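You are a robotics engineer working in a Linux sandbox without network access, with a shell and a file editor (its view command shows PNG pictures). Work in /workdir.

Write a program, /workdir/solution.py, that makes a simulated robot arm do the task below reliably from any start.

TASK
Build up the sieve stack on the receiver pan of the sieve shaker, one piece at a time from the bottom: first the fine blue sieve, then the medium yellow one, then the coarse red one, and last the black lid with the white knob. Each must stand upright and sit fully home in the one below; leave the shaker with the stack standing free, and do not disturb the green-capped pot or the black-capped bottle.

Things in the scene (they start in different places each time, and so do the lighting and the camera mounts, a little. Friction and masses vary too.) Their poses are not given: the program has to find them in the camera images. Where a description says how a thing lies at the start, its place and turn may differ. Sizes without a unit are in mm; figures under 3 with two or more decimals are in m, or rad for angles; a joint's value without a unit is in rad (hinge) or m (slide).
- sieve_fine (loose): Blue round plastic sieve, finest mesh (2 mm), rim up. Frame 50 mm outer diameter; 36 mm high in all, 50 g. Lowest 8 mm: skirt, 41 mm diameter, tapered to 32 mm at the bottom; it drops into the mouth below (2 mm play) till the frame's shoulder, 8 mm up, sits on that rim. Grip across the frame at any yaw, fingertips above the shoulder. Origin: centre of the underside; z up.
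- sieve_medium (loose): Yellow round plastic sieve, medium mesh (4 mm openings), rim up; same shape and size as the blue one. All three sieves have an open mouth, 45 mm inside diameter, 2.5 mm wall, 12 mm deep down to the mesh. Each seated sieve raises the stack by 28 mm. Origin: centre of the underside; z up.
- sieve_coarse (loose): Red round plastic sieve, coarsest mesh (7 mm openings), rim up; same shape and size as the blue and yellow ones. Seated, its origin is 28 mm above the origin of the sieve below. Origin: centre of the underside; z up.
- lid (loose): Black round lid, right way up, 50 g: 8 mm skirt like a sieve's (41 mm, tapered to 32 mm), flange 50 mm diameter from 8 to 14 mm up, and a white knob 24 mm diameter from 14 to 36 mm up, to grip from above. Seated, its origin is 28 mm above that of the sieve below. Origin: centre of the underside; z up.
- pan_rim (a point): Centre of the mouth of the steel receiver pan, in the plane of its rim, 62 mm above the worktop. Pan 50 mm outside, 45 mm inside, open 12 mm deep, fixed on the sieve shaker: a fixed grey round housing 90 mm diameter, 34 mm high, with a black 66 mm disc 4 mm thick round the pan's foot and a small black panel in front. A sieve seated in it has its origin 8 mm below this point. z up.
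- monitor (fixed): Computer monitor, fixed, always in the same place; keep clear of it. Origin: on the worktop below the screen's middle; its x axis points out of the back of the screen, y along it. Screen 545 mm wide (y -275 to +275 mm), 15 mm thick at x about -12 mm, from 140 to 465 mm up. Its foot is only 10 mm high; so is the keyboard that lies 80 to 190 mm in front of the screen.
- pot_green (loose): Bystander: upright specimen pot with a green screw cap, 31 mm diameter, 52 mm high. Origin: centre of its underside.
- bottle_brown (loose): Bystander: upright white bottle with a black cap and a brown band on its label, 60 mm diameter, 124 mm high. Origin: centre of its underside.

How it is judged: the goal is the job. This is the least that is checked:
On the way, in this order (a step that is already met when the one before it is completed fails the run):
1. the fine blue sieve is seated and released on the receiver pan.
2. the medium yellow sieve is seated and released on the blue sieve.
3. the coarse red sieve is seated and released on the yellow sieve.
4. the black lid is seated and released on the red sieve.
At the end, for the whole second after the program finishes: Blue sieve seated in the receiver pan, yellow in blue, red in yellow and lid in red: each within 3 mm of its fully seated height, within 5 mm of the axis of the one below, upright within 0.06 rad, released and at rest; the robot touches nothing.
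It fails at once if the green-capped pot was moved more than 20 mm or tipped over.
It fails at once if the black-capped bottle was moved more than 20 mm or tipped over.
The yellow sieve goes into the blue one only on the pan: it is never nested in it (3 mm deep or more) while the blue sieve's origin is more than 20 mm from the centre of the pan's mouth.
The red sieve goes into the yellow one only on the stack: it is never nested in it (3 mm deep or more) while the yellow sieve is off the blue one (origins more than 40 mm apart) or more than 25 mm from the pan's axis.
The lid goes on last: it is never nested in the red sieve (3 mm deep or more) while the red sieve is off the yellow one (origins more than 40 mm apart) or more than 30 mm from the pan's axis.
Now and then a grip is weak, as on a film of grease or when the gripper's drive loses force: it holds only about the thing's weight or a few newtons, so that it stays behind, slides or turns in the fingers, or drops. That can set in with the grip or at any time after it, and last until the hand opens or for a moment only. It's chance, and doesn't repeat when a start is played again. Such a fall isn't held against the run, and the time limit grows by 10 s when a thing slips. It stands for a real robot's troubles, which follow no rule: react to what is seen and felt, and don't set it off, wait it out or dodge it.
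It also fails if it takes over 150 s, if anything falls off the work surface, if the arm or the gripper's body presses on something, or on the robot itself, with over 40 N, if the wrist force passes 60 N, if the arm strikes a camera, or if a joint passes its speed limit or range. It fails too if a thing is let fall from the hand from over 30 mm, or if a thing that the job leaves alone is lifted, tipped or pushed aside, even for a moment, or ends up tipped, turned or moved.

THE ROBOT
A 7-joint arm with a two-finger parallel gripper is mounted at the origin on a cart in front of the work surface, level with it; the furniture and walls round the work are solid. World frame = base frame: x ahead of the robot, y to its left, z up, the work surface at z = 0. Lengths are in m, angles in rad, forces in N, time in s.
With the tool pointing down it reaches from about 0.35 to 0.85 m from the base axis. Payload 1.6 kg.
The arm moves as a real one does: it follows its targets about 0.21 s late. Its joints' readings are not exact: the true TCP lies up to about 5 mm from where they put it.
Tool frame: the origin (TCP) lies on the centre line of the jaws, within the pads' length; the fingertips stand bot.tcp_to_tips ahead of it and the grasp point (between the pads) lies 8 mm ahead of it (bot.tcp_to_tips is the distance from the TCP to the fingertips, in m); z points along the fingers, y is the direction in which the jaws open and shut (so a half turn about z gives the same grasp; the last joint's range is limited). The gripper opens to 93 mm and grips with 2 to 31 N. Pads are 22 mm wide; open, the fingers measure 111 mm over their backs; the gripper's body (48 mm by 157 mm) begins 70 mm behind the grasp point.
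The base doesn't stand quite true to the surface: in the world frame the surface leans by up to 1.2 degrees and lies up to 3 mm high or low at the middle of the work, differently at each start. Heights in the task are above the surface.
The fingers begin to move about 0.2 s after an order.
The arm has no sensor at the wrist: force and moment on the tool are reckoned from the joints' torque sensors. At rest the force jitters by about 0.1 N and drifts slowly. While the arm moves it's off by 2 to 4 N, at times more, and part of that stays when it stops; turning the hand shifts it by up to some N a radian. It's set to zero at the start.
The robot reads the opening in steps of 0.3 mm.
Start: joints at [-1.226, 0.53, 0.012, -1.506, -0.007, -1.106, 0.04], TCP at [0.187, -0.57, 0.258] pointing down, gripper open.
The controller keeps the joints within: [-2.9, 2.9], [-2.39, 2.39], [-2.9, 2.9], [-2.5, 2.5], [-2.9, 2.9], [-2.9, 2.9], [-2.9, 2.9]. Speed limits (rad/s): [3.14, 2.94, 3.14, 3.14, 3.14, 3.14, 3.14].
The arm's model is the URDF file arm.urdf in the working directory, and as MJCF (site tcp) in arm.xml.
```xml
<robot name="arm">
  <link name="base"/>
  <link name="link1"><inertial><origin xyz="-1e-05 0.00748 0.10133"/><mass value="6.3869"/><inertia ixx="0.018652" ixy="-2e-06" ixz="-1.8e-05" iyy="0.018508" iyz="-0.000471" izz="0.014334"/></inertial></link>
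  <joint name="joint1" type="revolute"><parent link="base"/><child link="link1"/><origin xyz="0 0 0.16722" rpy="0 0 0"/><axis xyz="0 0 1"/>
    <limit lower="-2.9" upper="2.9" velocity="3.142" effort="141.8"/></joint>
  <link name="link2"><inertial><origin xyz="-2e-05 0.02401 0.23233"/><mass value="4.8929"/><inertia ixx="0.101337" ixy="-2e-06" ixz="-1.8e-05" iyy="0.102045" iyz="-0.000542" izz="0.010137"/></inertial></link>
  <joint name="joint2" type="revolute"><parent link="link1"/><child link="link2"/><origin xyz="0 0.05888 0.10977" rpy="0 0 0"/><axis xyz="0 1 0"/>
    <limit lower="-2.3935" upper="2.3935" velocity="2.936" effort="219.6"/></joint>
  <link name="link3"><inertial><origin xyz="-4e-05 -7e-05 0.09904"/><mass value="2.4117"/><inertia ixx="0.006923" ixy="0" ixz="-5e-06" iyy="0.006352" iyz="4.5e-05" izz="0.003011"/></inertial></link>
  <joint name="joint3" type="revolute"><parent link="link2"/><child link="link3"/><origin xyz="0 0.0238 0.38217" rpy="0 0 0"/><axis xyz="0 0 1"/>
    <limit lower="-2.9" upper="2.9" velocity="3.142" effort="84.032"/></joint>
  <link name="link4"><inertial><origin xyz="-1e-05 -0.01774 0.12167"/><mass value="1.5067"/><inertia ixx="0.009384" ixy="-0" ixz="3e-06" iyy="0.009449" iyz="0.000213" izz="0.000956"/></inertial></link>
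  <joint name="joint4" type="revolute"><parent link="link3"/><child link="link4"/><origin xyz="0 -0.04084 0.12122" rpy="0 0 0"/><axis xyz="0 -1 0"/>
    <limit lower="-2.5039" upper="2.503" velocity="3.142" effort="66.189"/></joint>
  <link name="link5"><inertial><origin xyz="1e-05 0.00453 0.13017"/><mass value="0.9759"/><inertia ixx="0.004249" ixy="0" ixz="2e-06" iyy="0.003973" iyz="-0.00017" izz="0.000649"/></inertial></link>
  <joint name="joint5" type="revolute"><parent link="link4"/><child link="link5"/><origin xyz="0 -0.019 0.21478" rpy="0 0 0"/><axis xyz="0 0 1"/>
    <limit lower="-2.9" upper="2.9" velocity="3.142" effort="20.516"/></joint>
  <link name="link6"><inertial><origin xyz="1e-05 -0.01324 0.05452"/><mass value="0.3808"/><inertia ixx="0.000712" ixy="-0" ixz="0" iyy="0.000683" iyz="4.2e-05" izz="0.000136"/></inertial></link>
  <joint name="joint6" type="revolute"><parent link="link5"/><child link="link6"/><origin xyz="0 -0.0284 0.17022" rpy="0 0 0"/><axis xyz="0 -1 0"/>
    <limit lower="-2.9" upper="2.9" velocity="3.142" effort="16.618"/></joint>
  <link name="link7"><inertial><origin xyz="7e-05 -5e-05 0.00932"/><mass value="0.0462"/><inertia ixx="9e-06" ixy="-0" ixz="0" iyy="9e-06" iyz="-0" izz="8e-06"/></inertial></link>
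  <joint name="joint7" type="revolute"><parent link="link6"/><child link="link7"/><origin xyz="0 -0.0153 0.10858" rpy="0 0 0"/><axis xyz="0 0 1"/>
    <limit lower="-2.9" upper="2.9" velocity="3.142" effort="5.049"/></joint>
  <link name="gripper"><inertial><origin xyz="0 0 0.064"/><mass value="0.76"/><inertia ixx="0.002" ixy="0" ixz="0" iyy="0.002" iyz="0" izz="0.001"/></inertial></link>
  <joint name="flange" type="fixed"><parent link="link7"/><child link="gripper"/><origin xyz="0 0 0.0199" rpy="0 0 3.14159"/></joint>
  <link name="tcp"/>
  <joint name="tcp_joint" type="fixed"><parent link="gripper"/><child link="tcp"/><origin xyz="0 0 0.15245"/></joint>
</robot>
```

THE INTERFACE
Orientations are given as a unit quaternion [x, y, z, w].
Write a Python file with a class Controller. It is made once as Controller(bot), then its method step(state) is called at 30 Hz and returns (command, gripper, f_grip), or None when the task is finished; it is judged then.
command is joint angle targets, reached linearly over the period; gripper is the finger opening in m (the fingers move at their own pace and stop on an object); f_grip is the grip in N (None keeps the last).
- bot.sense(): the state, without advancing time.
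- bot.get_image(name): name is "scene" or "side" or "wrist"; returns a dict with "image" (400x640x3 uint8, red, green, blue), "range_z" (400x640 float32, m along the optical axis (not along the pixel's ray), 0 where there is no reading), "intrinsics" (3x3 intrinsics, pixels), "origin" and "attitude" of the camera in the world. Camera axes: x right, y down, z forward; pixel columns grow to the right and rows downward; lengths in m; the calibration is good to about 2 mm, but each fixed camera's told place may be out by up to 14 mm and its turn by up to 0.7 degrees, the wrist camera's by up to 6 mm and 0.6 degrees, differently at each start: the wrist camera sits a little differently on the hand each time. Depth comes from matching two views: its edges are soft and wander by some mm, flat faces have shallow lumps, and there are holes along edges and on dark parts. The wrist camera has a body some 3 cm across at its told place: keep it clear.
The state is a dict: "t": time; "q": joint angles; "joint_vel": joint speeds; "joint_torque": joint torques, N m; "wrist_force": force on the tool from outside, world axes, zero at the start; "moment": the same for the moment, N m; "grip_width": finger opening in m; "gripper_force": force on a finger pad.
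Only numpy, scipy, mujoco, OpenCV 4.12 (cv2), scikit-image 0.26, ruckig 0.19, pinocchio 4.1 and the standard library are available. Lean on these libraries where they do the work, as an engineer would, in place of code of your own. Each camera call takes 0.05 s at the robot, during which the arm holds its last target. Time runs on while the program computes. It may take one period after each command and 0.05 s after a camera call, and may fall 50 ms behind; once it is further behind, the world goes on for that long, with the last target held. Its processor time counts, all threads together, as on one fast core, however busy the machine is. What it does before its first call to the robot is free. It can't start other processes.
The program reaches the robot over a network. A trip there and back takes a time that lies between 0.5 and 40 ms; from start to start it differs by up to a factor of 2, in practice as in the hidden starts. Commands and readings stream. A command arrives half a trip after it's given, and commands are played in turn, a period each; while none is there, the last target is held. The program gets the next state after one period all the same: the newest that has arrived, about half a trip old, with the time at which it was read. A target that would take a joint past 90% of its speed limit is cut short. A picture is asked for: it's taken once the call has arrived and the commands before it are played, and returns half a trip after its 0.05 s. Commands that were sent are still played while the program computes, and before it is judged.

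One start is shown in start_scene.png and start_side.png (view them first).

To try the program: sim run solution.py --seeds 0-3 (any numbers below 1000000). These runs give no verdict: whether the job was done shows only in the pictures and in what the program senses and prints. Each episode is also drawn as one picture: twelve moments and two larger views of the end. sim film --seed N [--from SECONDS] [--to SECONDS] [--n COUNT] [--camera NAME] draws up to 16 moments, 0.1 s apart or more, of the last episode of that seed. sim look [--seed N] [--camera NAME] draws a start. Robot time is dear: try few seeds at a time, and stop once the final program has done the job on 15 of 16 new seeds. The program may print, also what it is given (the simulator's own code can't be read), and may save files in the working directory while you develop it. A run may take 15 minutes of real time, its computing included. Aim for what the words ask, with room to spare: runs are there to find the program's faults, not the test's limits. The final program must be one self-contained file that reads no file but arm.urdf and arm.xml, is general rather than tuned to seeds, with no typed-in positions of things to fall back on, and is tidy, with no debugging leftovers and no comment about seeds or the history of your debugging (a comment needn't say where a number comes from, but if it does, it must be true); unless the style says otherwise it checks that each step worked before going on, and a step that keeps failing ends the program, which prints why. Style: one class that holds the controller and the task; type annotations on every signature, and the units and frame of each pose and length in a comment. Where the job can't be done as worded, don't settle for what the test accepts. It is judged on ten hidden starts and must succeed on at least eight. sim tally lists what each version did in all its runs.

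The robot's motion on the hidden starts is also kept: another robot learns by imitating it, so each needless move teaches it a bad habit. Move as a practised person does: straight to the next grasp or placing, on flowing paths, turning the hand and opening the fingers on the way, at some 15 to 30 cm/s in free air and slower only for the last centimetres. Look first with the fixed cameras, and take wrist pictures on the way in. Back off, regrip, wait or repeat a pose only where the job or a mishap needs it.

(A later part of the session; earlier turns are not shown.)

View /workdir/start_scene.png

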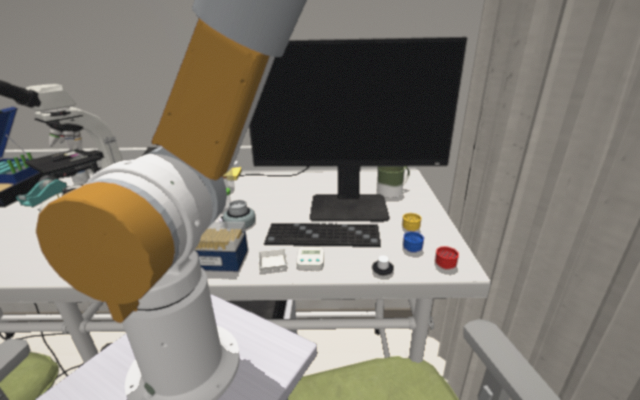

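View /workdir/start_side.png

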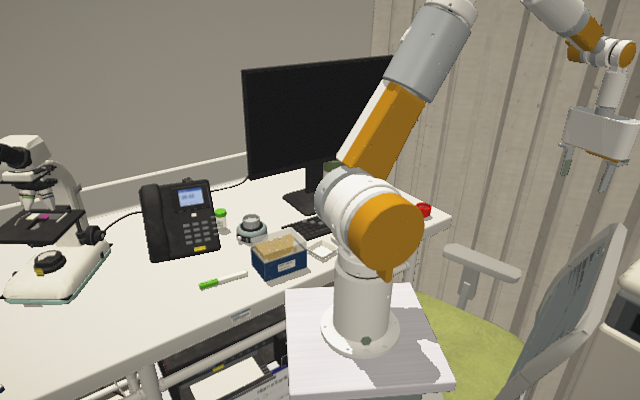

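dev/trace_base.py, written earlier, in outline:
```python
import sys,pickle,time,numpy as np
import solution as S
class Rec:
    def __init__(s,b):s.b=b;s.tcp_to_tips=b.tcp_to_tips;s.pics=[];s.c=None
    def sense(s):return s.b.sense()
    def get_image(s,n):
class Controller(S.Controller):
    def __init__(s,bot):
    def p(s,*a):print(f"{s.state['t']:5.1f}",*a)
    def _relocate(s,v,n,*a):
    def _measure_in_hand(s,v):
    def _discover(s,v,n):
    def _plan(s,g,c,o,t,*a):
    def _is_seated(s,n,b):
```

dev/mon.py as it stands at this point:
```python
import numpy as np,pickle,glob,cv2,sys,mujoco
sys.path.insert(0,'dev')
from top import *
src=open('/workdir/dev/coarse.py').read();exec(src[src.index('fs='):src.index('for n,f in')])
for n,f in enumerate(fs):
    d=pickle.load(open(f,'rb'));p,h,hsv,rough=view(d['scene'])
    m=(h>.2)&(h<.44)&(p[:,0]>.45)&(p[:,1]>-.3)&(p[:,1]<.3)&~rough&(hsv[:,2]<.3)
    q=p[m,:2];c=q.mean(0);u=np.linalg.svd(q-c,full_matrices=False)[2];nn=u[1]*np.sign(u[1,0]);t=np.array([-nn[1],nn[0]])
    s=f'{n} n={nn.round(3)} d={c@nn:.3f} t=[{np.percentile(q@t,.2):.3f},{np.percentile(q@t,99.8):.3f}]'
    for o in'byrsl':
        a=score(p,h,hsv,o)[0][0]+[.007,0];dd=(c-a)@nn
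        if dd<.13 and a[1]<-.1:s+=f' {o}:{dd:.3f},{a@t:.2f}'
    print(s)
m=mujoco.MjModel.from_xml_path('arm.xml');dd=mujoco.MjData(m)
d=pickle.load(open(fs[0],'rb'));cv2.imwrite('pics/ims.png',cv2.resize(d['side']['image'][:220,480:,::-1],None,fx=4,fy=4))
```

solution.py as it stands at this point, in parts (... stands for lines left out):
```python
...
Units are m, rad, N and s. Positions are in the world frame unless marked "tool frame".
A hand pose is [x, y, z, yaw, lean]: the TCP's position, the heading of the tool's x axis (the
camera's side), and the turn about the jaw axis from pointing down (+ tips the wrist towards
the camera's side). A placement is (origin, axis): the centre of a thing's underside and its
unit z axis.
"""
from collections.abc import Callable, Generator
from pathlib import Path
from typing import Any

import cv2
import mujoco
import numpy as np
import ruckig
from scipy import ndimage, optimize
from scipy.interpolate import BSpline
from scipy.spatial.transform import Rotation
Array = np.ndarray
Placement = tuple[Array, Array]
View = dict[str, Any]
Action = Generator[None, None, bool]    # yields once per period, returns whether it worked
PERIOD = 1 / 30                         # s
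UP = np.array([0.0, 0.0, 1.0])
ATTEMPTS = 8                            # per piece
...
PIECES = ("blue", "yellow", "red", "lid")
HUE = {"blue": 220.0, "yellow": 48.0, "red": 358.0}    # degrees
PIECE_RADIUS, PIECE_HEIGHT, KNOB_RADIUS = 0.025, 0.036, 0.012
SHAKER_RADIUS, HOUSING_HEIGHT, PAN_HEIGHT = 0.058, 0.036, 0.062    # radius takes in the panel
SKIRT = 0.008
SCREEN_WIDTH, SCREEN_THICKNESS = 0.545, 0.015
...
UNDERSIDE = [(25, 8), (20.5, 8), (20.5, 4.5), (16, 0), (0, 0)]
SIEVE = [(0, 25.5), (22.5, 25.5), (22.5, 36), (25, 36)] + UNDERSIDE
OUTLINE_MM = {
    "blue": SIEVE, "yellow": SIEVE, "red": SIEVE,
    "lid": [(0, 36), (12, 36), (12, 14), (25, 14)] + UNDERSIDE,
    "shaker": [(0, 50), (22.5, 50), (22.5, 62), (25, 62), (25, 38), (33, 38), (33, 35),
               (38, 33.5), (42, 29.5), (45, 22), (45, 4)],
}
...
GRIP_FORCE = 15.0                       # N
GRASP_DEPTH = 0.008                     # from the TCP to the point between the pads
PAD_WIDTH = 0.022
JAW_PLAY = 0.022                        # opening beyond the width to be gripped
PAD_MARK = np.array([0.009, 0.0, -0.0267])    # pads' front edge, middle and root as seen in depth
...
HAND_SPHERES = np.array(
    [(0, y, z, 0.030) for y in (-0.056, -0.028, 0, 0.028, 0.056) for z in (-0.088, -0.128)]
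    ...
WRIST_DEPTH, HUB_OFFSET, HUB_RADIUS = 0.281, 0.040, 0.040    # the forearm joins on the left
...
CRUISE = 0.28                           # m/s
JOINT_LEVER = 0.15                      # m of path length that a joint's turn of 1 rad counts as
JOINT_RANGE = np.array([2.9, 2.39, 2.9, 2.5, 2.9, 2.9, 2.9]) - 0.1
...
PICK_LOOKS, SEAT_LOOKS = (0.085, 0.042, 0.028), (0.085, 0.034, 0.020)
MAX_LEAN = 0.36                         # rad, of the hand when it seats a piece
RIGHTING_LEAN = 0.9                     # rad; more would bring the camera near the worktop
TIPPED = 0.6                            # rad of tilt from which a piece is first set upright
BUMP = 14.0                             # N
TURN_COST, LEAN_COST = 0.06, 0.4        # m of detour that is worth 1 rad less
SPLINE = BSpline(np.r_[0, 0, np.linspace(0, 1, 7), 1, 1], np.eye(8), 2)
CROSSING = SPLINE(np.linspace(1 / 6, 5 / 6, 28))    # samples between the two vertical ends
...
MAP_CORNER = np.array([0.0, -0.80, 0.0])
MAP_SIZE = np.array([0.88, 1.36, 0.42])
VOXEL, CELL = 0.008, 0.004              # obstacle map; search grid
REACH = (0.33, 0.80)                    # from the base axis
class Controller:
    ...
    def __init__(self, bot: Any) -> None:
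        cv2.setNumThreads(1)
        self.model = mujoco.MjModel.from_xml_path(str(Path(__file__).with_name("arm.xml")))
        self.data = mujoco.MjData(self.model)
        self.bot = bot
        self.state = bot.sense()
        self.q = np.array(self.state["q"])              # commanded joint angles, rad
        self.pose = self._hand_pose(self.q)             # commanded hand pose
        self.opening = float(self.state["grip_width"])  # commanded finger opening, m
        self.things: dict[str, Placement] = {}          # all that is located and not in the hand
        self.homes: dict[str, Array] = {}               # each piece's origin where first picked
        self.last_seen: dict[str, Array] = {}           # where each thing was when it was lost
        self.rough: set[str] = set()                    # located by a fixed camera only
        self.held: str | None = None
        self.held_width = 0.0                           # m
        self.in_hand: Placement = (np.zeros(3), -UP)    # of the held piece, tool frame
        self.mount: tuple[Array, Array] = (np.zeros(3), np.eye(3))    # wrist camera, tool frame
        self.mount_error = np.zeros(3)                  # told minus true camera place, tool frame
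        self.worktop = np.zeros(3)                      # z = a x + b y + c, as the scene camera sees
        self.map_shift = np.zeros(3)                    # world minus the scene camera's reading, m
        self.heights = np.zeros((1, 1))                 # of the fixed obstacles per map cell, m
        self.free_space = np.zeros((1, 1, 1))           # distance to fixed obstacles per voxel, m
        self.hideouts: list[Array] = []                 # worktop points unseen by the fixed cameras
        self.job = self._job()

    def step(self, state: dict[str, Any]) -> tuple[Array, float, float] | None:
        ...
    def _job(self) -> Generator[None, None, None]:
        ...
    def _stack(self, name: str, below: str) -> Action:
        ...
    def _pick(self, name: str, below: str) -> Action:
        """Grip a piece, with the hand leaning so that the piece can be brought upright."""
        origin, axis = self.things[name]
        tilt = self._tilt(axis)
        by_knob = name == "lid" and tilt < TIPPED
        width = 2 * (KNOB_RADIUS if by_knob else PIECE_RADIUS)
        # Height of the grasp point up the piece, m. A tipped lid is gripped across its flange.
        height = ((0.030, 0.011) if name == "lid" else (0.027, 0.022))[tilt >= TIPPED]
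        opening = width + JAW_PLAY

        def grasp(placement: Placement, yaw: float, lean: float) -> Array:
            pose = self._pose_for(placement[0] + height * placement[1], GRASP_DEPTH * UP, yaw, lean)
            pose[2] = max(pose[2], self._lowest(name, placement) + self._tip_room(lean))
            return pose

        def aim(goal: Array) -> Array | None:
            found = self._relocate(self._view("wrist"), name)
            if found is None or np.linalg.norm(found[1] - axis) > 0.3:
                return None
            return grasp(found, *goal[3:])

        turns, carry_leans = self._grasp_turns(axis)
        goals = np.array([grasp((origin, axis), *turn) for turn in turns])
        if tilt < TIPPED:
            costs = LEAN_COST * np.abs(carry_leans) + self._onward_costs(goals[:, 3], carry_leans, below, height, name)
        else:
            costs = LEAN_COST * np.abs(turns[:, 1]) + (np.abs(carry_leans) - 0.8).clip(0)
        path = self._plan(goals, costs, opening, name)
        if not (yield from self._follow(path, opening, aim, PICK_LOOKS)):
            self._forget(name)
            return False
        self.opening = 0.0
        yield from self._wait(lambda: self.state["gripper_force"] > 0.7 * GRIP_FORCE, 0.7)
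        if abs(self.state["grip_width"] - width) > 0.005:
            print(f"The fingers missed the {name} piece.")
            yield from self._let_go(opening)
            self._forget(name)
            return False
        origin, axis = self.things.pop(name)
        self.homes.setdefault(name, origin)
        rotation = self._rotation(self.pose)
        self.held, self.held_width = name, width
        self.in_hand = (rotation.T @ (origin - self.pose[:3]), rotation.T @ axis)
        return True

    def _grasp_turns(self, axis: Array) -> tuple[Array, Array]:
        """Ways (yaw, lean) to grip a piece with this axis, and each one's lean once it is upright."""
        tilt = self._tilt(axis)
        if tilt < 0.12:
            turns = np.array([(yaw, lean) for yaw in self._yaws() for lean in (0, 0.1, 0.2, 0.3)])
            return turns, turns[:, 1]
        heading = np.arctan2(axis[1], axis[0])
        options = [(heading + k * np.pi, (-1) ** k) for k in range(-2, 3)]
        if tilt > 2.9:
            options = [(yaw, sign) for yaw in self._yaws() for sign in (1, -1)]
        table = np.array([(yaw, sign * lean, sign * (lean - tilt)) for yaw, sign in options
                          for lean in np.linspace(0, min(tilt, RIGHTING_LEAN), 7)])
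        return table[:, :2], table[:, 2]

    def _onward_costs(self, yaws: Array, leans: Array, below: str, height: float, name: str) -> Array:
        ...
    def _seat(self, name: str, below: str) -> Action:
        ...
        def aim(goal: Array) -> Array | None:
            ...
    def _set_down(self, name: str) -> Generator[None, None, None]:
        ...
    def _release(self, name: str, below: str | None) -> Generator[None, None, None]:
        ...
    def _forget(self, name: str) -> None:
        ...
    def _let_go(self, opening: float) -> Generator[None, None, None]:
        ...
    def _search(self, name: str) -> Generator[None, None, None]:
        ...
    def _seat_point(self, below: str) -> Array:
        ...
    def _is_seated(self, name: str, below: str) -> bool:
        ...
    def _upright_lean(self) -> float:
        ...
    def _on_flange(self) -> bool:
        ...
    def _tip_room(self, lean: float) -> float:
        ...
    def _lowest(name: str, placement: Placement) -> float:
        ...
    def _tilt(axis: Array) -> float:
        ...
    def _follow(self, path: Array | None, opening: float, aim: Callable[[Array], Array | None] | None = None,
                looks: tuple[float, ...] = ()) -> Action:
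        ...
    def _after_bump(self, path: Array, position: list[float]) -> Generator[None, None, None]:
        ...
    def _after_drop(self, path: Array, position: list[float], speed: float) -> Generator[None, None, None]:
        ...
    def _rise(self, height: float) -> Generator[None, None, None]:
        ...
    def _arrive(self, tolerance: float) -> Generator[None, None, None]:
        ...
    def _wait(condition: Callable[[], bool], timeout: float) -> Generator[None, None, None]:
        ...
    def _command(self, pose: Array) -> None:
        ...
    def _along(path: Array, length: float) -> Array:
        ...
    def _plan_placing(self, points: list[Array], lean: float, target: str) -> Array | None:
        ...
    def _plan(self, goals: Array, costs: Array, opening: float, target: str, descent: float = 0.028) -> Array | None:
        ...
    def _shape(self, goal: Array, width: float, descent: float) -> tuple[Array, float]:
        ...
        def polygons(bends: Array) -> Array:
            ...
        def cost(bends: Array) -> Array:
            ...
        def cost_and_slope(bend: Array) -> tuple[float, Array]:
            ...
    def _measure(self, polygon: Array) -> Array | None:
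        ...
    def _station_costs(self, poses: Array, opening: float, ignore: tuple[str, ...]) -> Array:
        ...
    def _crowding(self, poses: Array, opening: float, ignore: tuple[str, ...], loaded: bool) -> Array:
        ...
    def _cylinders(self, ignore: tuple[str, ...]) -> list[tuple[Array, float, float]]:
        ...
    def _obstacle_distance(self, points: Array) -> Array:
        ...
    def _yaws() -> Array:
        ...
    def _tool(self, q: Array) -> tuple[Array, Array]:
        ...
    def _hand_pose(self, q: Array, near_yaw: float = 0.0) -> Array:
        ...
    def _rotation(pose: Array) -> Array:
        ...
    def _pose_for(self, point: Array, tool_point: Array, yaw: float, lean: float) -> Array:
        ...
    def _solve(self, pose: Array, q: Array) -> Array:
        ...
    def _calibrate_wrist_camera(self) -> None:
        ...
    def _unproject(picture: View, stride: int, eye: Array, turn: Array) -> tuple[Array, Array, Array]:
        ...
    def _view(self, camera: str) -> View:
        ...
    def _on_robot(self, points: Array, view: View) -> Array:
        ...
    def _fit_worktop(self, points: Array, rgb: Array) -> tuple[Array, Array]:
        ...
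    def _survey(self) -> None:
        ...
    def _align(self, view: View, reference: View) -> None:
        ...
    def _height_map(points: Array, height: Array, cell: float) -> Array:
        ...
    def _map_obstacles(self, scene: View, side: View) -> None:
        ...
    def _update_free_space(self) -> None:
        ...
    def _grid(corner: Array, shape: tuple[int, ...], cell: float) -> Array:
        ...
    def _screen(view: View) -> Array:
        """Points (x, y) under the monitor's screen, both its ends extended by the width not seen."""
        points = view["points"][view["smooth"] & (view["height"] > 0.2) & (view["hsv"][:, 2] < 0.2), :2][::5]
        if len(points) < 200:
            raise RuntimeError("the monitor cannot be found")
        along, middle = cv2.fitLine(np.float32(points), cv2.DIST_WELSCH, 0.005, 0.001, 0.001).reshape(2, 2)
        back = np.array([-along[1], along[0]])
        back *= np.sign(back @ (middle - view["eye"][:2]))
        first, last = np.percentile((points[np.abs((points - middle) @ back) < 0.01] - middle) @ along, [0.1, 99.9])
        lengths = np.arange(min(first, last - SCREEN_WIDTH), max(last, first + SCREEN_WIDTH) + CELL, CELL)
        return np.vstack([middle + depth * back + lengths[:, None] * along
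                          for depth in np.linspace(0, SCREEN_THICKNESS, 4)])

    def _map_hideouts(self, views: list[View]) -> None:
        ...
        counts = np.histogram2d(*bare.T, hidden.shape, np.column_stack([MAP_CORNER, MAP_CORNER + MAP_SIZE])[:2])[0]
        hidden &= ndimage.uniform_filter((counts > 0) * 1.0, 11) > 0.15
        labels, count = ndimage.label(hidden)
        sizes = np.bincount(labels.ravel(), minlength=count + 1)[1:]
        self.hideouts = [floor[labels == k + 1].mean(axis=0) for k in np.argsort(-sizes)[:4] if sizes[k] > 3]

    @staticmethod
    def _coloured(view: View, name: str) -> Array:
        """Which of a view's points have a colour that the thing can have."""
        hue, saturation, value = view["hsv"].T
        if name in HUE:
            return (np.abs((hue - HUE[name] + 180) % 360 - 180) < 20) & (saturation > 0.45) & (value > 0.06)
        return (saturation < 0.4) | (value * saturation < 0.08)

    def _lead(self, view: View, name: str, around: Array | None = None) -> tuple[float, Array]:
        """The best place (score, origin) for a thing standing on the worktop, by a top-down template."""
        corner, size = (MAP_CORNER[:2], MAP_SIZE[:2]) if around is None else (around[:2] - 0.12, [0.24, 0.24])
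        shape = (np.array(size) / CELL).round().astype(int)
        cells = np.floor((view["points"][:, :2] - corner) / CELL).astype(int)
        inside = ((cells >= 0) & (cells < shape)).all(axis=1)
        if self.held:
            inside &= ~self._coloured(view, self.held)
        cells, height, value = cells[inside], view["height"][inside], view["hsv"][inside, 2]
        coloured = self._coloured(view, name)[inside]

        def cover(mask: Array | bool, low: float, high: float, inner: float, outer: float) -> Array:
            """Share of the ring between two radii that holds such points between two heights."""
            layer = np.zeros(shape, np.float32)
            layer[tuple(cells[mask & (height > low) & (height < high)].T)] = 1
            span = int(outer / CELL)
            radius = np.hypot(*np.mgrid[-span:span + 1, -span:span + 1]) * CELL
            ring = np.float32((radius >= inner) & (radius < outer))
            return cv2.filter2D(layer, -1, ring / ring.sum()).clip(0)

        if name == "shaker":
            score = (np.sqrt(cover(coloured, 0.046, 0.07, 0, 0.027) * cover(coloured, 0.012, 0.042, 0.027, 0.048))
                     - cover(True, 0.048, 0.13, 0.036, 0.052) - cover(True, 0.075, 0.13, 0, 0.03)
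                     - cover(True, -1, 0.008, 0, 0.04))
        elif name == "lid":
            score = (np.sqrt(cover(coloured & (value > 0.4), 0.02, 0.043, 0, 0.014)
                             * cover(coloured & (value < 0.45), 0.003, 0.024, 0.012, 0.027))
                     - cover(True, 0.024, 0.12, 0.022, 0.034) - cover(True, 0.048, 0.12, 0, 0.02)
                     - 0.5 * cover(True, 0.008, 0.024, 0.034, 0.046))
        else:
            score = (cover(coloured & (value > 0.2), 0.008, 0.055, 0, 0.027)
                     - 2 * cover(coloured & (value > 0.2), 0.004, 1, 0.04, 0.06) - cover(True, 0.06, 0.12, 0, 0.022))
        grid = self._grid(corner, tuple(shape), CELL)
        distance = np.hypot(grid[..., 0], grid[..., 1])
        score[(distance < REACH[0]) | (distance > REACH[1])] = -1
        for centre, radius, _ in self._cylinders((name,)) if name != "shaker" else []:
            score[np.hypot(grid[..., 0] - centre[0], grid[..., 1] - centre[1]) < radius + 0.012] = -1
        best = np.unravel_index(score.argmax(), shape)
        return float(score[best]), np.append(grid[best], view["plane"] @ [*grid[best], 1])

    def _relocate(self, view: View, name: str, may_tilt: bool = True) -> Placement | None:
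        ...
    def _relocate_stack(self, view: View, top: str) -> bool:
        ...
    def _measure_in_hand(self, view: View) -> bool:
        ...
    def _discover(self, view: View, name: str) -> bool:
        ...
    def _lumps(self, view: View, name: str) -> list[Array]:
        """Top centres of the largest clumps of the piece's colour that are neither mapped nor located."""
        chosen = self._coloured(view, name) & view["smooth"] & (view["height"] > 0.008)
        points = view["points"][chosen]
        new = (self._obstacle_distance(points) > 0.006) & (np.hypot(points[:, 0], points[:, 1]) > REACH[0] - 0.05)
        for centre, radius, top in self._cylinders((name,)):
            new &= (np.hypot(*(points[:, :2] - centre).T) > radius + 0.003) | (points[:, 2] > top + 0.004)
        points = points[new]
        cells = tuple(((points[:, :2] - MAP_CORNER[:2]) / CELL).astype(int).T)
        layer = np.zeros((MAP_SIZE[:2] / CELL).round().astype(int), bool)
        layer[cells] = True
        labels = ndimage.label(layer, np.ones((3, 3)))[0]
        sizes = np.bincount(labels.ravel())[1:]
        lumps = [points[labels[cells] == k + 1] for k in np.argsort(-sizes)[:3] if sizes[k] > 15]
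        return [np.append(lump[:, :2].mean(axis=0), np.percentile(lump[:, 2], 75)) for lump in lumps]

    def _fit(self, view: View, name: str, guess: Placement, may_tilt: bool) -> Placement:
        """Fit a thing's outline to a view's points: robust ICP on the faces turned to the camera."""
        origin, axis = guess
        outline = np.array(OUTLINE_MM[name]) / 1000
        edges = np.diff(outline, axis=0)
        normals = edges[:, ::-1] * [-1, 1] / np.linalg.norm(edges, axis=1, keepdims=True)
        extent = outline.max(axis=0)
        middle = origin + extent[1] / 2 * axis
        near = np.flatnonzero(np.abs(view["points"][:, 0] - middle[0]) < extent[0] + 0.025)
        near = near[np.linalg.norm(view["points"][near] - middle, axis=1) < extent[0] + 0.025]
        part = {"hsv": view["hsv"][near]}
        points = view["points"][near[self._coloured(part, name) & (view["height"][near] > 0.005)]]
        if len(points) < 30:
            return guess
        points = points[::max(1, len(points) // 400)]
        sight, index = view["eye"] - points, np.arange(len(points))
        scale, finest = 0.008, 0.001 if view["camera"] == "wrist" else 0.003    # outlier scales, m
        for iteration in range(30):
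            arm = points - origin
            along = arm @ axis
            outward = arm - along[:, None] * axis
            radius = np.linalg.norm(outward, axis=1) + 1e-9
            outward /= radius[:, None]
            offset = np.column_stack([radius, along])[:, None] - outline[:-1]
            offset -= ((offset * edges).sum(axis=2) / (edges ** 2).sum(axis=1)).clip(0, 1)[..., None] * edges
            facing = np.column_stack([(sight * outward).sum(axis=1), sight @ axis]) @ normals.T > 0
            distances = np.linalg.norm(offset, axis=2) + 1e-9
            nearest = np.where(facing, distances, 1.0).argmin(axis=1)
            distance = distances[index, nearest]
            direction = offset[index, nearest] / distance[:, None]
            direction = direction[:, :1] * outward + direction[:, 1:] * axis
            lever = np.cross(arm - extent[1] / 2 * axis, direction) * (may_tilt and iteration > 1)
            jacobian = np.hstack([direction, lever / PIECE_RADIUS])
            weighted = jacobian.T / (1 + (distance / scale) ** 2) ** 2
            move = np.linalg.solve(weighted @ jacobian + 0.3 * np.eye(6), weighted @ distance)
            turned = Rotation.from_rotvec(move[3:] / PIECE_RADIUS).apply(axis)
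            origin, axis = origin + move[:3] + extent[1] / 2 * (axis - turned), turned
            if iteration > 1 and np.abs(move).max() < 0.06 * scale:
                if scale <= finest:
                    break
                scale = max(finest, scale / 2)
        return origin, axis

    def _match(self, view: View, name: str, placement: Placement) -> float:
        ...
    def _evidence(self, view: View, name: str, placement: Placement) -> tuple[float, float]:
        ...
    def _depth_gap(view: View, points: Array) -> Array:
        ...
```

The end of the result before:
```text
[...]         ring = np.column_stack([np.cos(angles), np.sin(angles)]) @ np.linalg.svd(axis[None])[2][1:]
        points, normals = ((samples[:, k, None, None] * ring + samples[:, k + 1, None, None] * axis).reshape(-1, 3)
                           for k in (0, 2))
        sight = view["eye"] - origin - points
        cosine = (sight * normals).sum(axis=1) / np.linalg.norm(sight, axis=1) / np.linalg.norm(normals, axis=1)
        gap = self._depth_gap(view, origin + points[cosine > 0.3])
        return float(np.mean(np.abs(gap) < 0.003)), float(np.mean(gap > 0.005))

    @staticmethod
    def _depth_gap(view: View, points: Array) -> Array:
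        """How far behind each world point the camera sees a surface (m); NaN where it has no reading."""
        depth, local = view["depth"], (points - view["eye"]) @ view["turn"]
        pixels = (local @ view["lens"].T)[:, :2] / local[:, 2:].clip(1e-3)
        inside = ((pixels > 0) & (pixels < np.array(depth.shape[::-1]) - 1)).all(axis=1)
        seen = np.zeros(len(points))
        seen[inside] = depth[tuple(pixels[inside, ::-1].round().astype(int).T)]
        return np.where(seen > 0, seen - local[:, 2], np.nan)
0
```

```bash
cd /workdir; python - <<'E'
s=open('solution.py').read()
def rep(a,b):
    global s
    assert s.count(a)==1,a
    s=s.replace(a,b)
def between(a,b,new):
    global s
    i=s.index(a);j=s.index(b,i);s=s[:i]+new+s[j:]
rep('str(Path(__file__).with_name("arm.xml"))','"arm.xml"');rep("from pathlib import Path\n","")
between("        self.opening = 0.0\n","            self._forget(name)\n            return False\n        origin, axis = self.things.pop",'''        if not (yield from self._close(width)):
            print(f"The fingers got no grip on the {name} piece.")
''')
rep('''    def _grasp_turns(''','''    def _close(self, width: float) -> Action:
        """Close on something `width` (m) across, afresh if the grip feels weak; open again on failure."""
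        for _ in range(2):
            self.opening = 0.0
            yield from self._wait(lambda: self.state["gripper_force"] > 0.7 * GRIP_FORCE, 0.7)
            between_pads = abs(self.state["grip_width"] - width) < 0.005
            if between_pads and self.state["gripper_force"] > 0.5 * GRIP_FORCE:
                return True
            yield from self._let_go(width + JAW_PLAY)
            if not between_pads:
                break
        return False

    def _grasp_turns(''')
between('''        points = view["points"][view["smooth"] & (view["height"] > 0.2)''',"        along, middle",'''        tall = view["smooth"] & (view["height"] > 0.2)
        if tall.sum() < 3000:
            raise RuntimeError("the monitor cannot be found")
        value = view["hsv"][tall, 2]
        points = view["points"][tall, :2][value <= max(0.2, np.percentile(value, 30))][::5]
''')
rep('''        part = {"hsv": view["hsv"][near]}
        points = view["points"][near[self._coloured(part, name) &''','''        points = view["points"][near[self._coloured(view["hsv"][near], name) &''')
rep('''    def _coloured(view: View, name: str) -> Array:
        """Which of a view's points have a colour that the thing can have."""
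        hue, saturation, value = view["hsv"].T''','''    def _coloured(hsv: Array, name: str) -> Array:
        """Which of these balanced colours the thing can have."""
        hue, saturation, value = hsv.T''')
rep('self._coloured(view, self.held)','self._coloured(view["hsv"], self.held)');rep('self._coloured(view, name)[inside]','self._coloured(view["hsv"][inside], name)');rep('self._coloured(view, name) &','self._coloured(view["hsv"], name) &')
open('solution.py','w').write(s)
E
OPENBLAS_NUM_THREADS=1 python dev/plans.py | grep -v complete | cut -c1-18 | tr '\n' ' '; echo
cat > dev/blind.py <<'E'
import sys
sys.path.insert(0,'/workdir/dev')
import trace_base as T
class Controller(T.Controller):
    def _lead(s,v,n,a=None):
        r=super()._lead(v,n,a)
        return (0.,r[1]) if n=='lid' and v['camera']!='wrist' else r
E
sim run dev/blind.py --seeds 8 | grep -vE "hand True|see shaker" | tail -22| cut -c1-150
sim run dev/trace.py --seeds 20-27 > run4.txt; grep -vE "see .*m=(1.00|0.9.)|hand True \[ ?-?[0-9]\.|printed|drawn|crowd=0.0./0.0" run4.txt | cut -c1-150
```

```text

     11.7 plan red len=0.26 zmax=0.168 yaw=-1.80 lean=0.00 crowd=0.00/0.00 cpu=0.004
     12.8 see red [ 0.508 -0.318 -0.   ] d=[ 0.6  1.9 -1.6] tilt=0.015 m=1.00
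     14.1 plan yellow len=0.31 zmax=0.193 yaw=-1.80 lean=-0.00 crowd=0.00/0.00 cpu=0.019
     16.8 see red [ 0.581 -0.206  0.109] d=[0.2 0.2 0.3] tilt=0.021 m=1.00
     16.8 SEAT red True [-0.3  0.2  0.2]
     16.8 discover lid None
     16.8 plan lid len=0.34 zmax=0.199 yaw=-1.80 lean=0.00 crowd=0.00/0.00 cpu=0.008
     19.6 discover lid None
     19.6 plan lid len=0.48 zmax=0.169 yaw=-1.95 lean=0.00 crowd=0.04/0.15 cpu=0.163
    The hand has met something.
     23.0 plan lid len=0.18 zmax=0.151 yaw=-1.65 lean=0.00 crowd=0.00/0.02 cpu=0.056
     24.6 discover lid (array([0.348, 0.242, 0.   ]), array([0.022, 0.002, 1.   ]))
     24.6 plan lid len=0.13 zmax=0.149 yaw=-1.65 lean=0.00 crowd=0.00/0.00 cpu=0.004
     25.9 see lid [0.348 0.242 0.   ] d=[ 0.2  0.  -0. ] tilt=0.024 m=0.96
     27.3 plan red len=0.61 zmax=0.224 yaw=-1.65 lean=0.00 crowd=0.00/0.00 cpu=0.020
     29.9 see red [ 0.58  -0.206  0.109] d=[0.4 0.2 0.2] tilt=0.000 m=1.00
     31.0 see lid [ 0.581 -0.206  0.137] d=[ 0.3  0.  -0. ] tilt=0.015 m=0.98
     31.0 SEAT lid True [-0.3  0.2 -0.2]
    The stack is complete.
    file 22812
seed 8 drawn, picture: /workdir/pics/film_57_8.png
1 run
seed 20: ran (31.27 s, 0.42 s of it while the program computed)
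  peaks (forces smoothed over 0.04 s; joint_speed as a share of its limit): {'wrist_N': 4.41, 'joint_speed': 0.35}
      7.4 SEAT blue True [ 0.5  0.  -0.1]
     14.3 SEAT yellow True [0.4 0.  0.4]
     22.0 SEAT red True [ 0.1 -0.2  0.3]
     29.1 SEAT lid True [-0.2  0.1 -0.3]
    The stack is complete.
    file 23962
seed 21: ran (26.43 s, 0.49 s of it while the program computed)
  peaks (forces smoothed over 0.04 s; joint_speed as a share of its limit): {'wrist_N': 5.06, 'joint_speed': 0.39}
      6.7 SEAT blue True [-0.6  0.3 -0.6]
     11.6 SEAT yellow True [0.3 0.  0. ]
     16.9 SEAT red True [-0.2  0.4  0.1]
     24.2 SEAT lid True [-0.1 -0.2 -0.4]
    The stack is complete.
    file 21777
seed 22: ran (32.31 s, 0.5 s of it while the program computed)
  peaks (forces smoothed over 0.04 s; joint_speed as a share of its limit): {'wrist_N': 5.56, 'joint_speed': 0.23}
      0.0 plan blue len=0.58 zmax=0.258 yaw=-0.60 lean=0.00 crowd=0.00/0.34 cpu=0.036
      8.2 SEAT blue True [ 0.1 -0.3 -0.2]
     16.2 SEAT yellow True [-0.2 -0.4  0.1]
     23.3 SEAT red True [-0.  -0.1  0.2]
     30.1 SEAT lid True [ 0.2 -0.2 -0.3]
    The stack is complete.
    file 24101
seed 23: ran (27.33 s, 0.44 s of it while the program computed)
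  peaks (forces smoothed over 0.04 s; joint_speed as a share of its limit): {'wrist_N': 6.43, 'joint_speed': 0.59}
      0.0 plan blue len=0.51 zmax=0.257 yaw=-1.20 lean=0.20 crowd=0.02/0.11 cpu=0.040
      5.1 see shaker [ 0.645 -0.192  0.007] d=[ 1.   0.6 -1. ] tilt=0.000 m=0.81
      6.7 SEAT blue True [ 0.1  0.5 -0.1]
     12.0 SEAT yellow True [0.2 0.2 0.2]
     12.0 plan red len=0.59 zmax=0.175 yaw=-2.10 lean=0.30 crowd=0.19/0.18 cpu=0.044
     19.4 SEAT red True [-0.2  0.6  0. ]
     25.1 SEAT lid True [0.4 0.4 0.1]
    The stack is complete.
    file 23335
seed 24: ran (31.4 s, 0.48 s of it while the program computed)
  peaks (forces smoothed over 0.04 s; joint_speed as a share of its limit): {'wrist_N': 5.54, 'joint_speed': 0.54}
      3.8 plan shaker len=0.71 zmax=0.156 yaw=2.70 lean=0.01 crowd=0.11/0.08 cpu=0.067
      8.0 SEAT blue True [-0.2  0.4 -0.3]
      8.0 plan yellow len=0.59 zmax=0.145 yaw=1.35 lean=0.10 crowd=0.09/0.27 cpu=0.064
     15.2 SEAT yellow True [-0.5  0.3  0.1]
     22.0 SEAT red True [-0.4  0.3  0.3]
     29.2 SEAT lid True [-0.6 -0.2 -0.5]
    The stack is complete.
    file 22806
seed 25: ran (27.17 s, 0.39 s of it while the program computed)
  peaks (forces smoothed over 0.04 s; joint_speed as a share of its limit): {'wrist_N': 5.43, 'joint_speed': 0.37}
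      6.7 SEAT blue True [ 0.1 -0.5 -0.6]
     12.0 SEAT yellow True [-0.  -0.7  0.4]
     16.9 SEAT red True [-0.2 -0.8  0.4]
     25.0 SEAT lid True [ 0.3 -0.3 -0.2]
    The stack is complete.
    file 22523
seed 26: ran (27.47 s, 0.35 s of it while the program computed)
  peaks (forces smoothed over 0.04 s; joint_speed as a share of its limit): {'wrist_N': 4.5, 'joint_speed': 0.28}
      7.0 SEAT blue True [ 0.  -0.1 -0.4]
     11.9 SEAT yellow True [ 0.   0.3 -0.2]
     19.9 SEAT red True [0.6 0.1 0.1]
     25.3 SEAT lid True [ 0.1  0.  -0.1]
    The stack is complete.
    file 23296
seed 27: ran (32.98 s, 0.49 s of it while the program computed)
  peaks (forces smoothed over 0.04 s; joint_speed as a share of its limit): {'wrist_N': 4.84, 'joint_speed': 0.26}
      8.0 SEAT blue True [-0.1 -0.3 -0.2]
     15.8 SEAT yellow True [-0.4 -0.4  0.3]
     22.8 SEAT red True [-0.6  0.3  0.1]
     30.8 SEAT lid True [ 0.3 -0.6 -0.4]
    The stack is complete.
    file 21319
8 run
Traceback (most recent call last):
  File "/workdir/dev/plans.py", line 21, in <module>
    while c.step(c.state) is not None:pass
          ~~~~~~^^^^^^^^^
  File "/workdir/solution.py", line 114, in step
    next(self.job)
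    ~~~~^^^^^^^^^^
  File "/workdir/solution.py", line 129, in _job
    if (yield from self._stack(name, below)):
        ^^^^^^^^^^^^^^^^^^^^^^^^^^^^^^^^^^^
  File "/workdir/solution.py", line 151, in _stack
    if not (yield from self._seat(name, below)):
            ^^^^^^^^^^^^^^^^^^^^^^^^^^^^^^^^^^
  File "/workdir/solution.py", line 253, in _seat
    yield from self._release(name, below)
  File "/workdir/solution.py", line 275, in _release
    self._relocate_stack(view, below)
    ~~~~~~~~~~~~~~~~~~~~^^^^^^^^^^^^^
  File "/workdir/solution.py", line 895, in _relocate_stack
    confirmed, missing = self._evidence(view, top, self.things[top])
                         ~~~~~~~~~~~~~~^^^^^^^^^^^^^^^^^^^^^^^^^^^^^
  File "/workdir/solution.py", line 1009, in _evidence
    sight = view["eye"] - origin - points
            ~~~~^^^^^^^
TypeError: 'NoneType' object is not subscriptable
```

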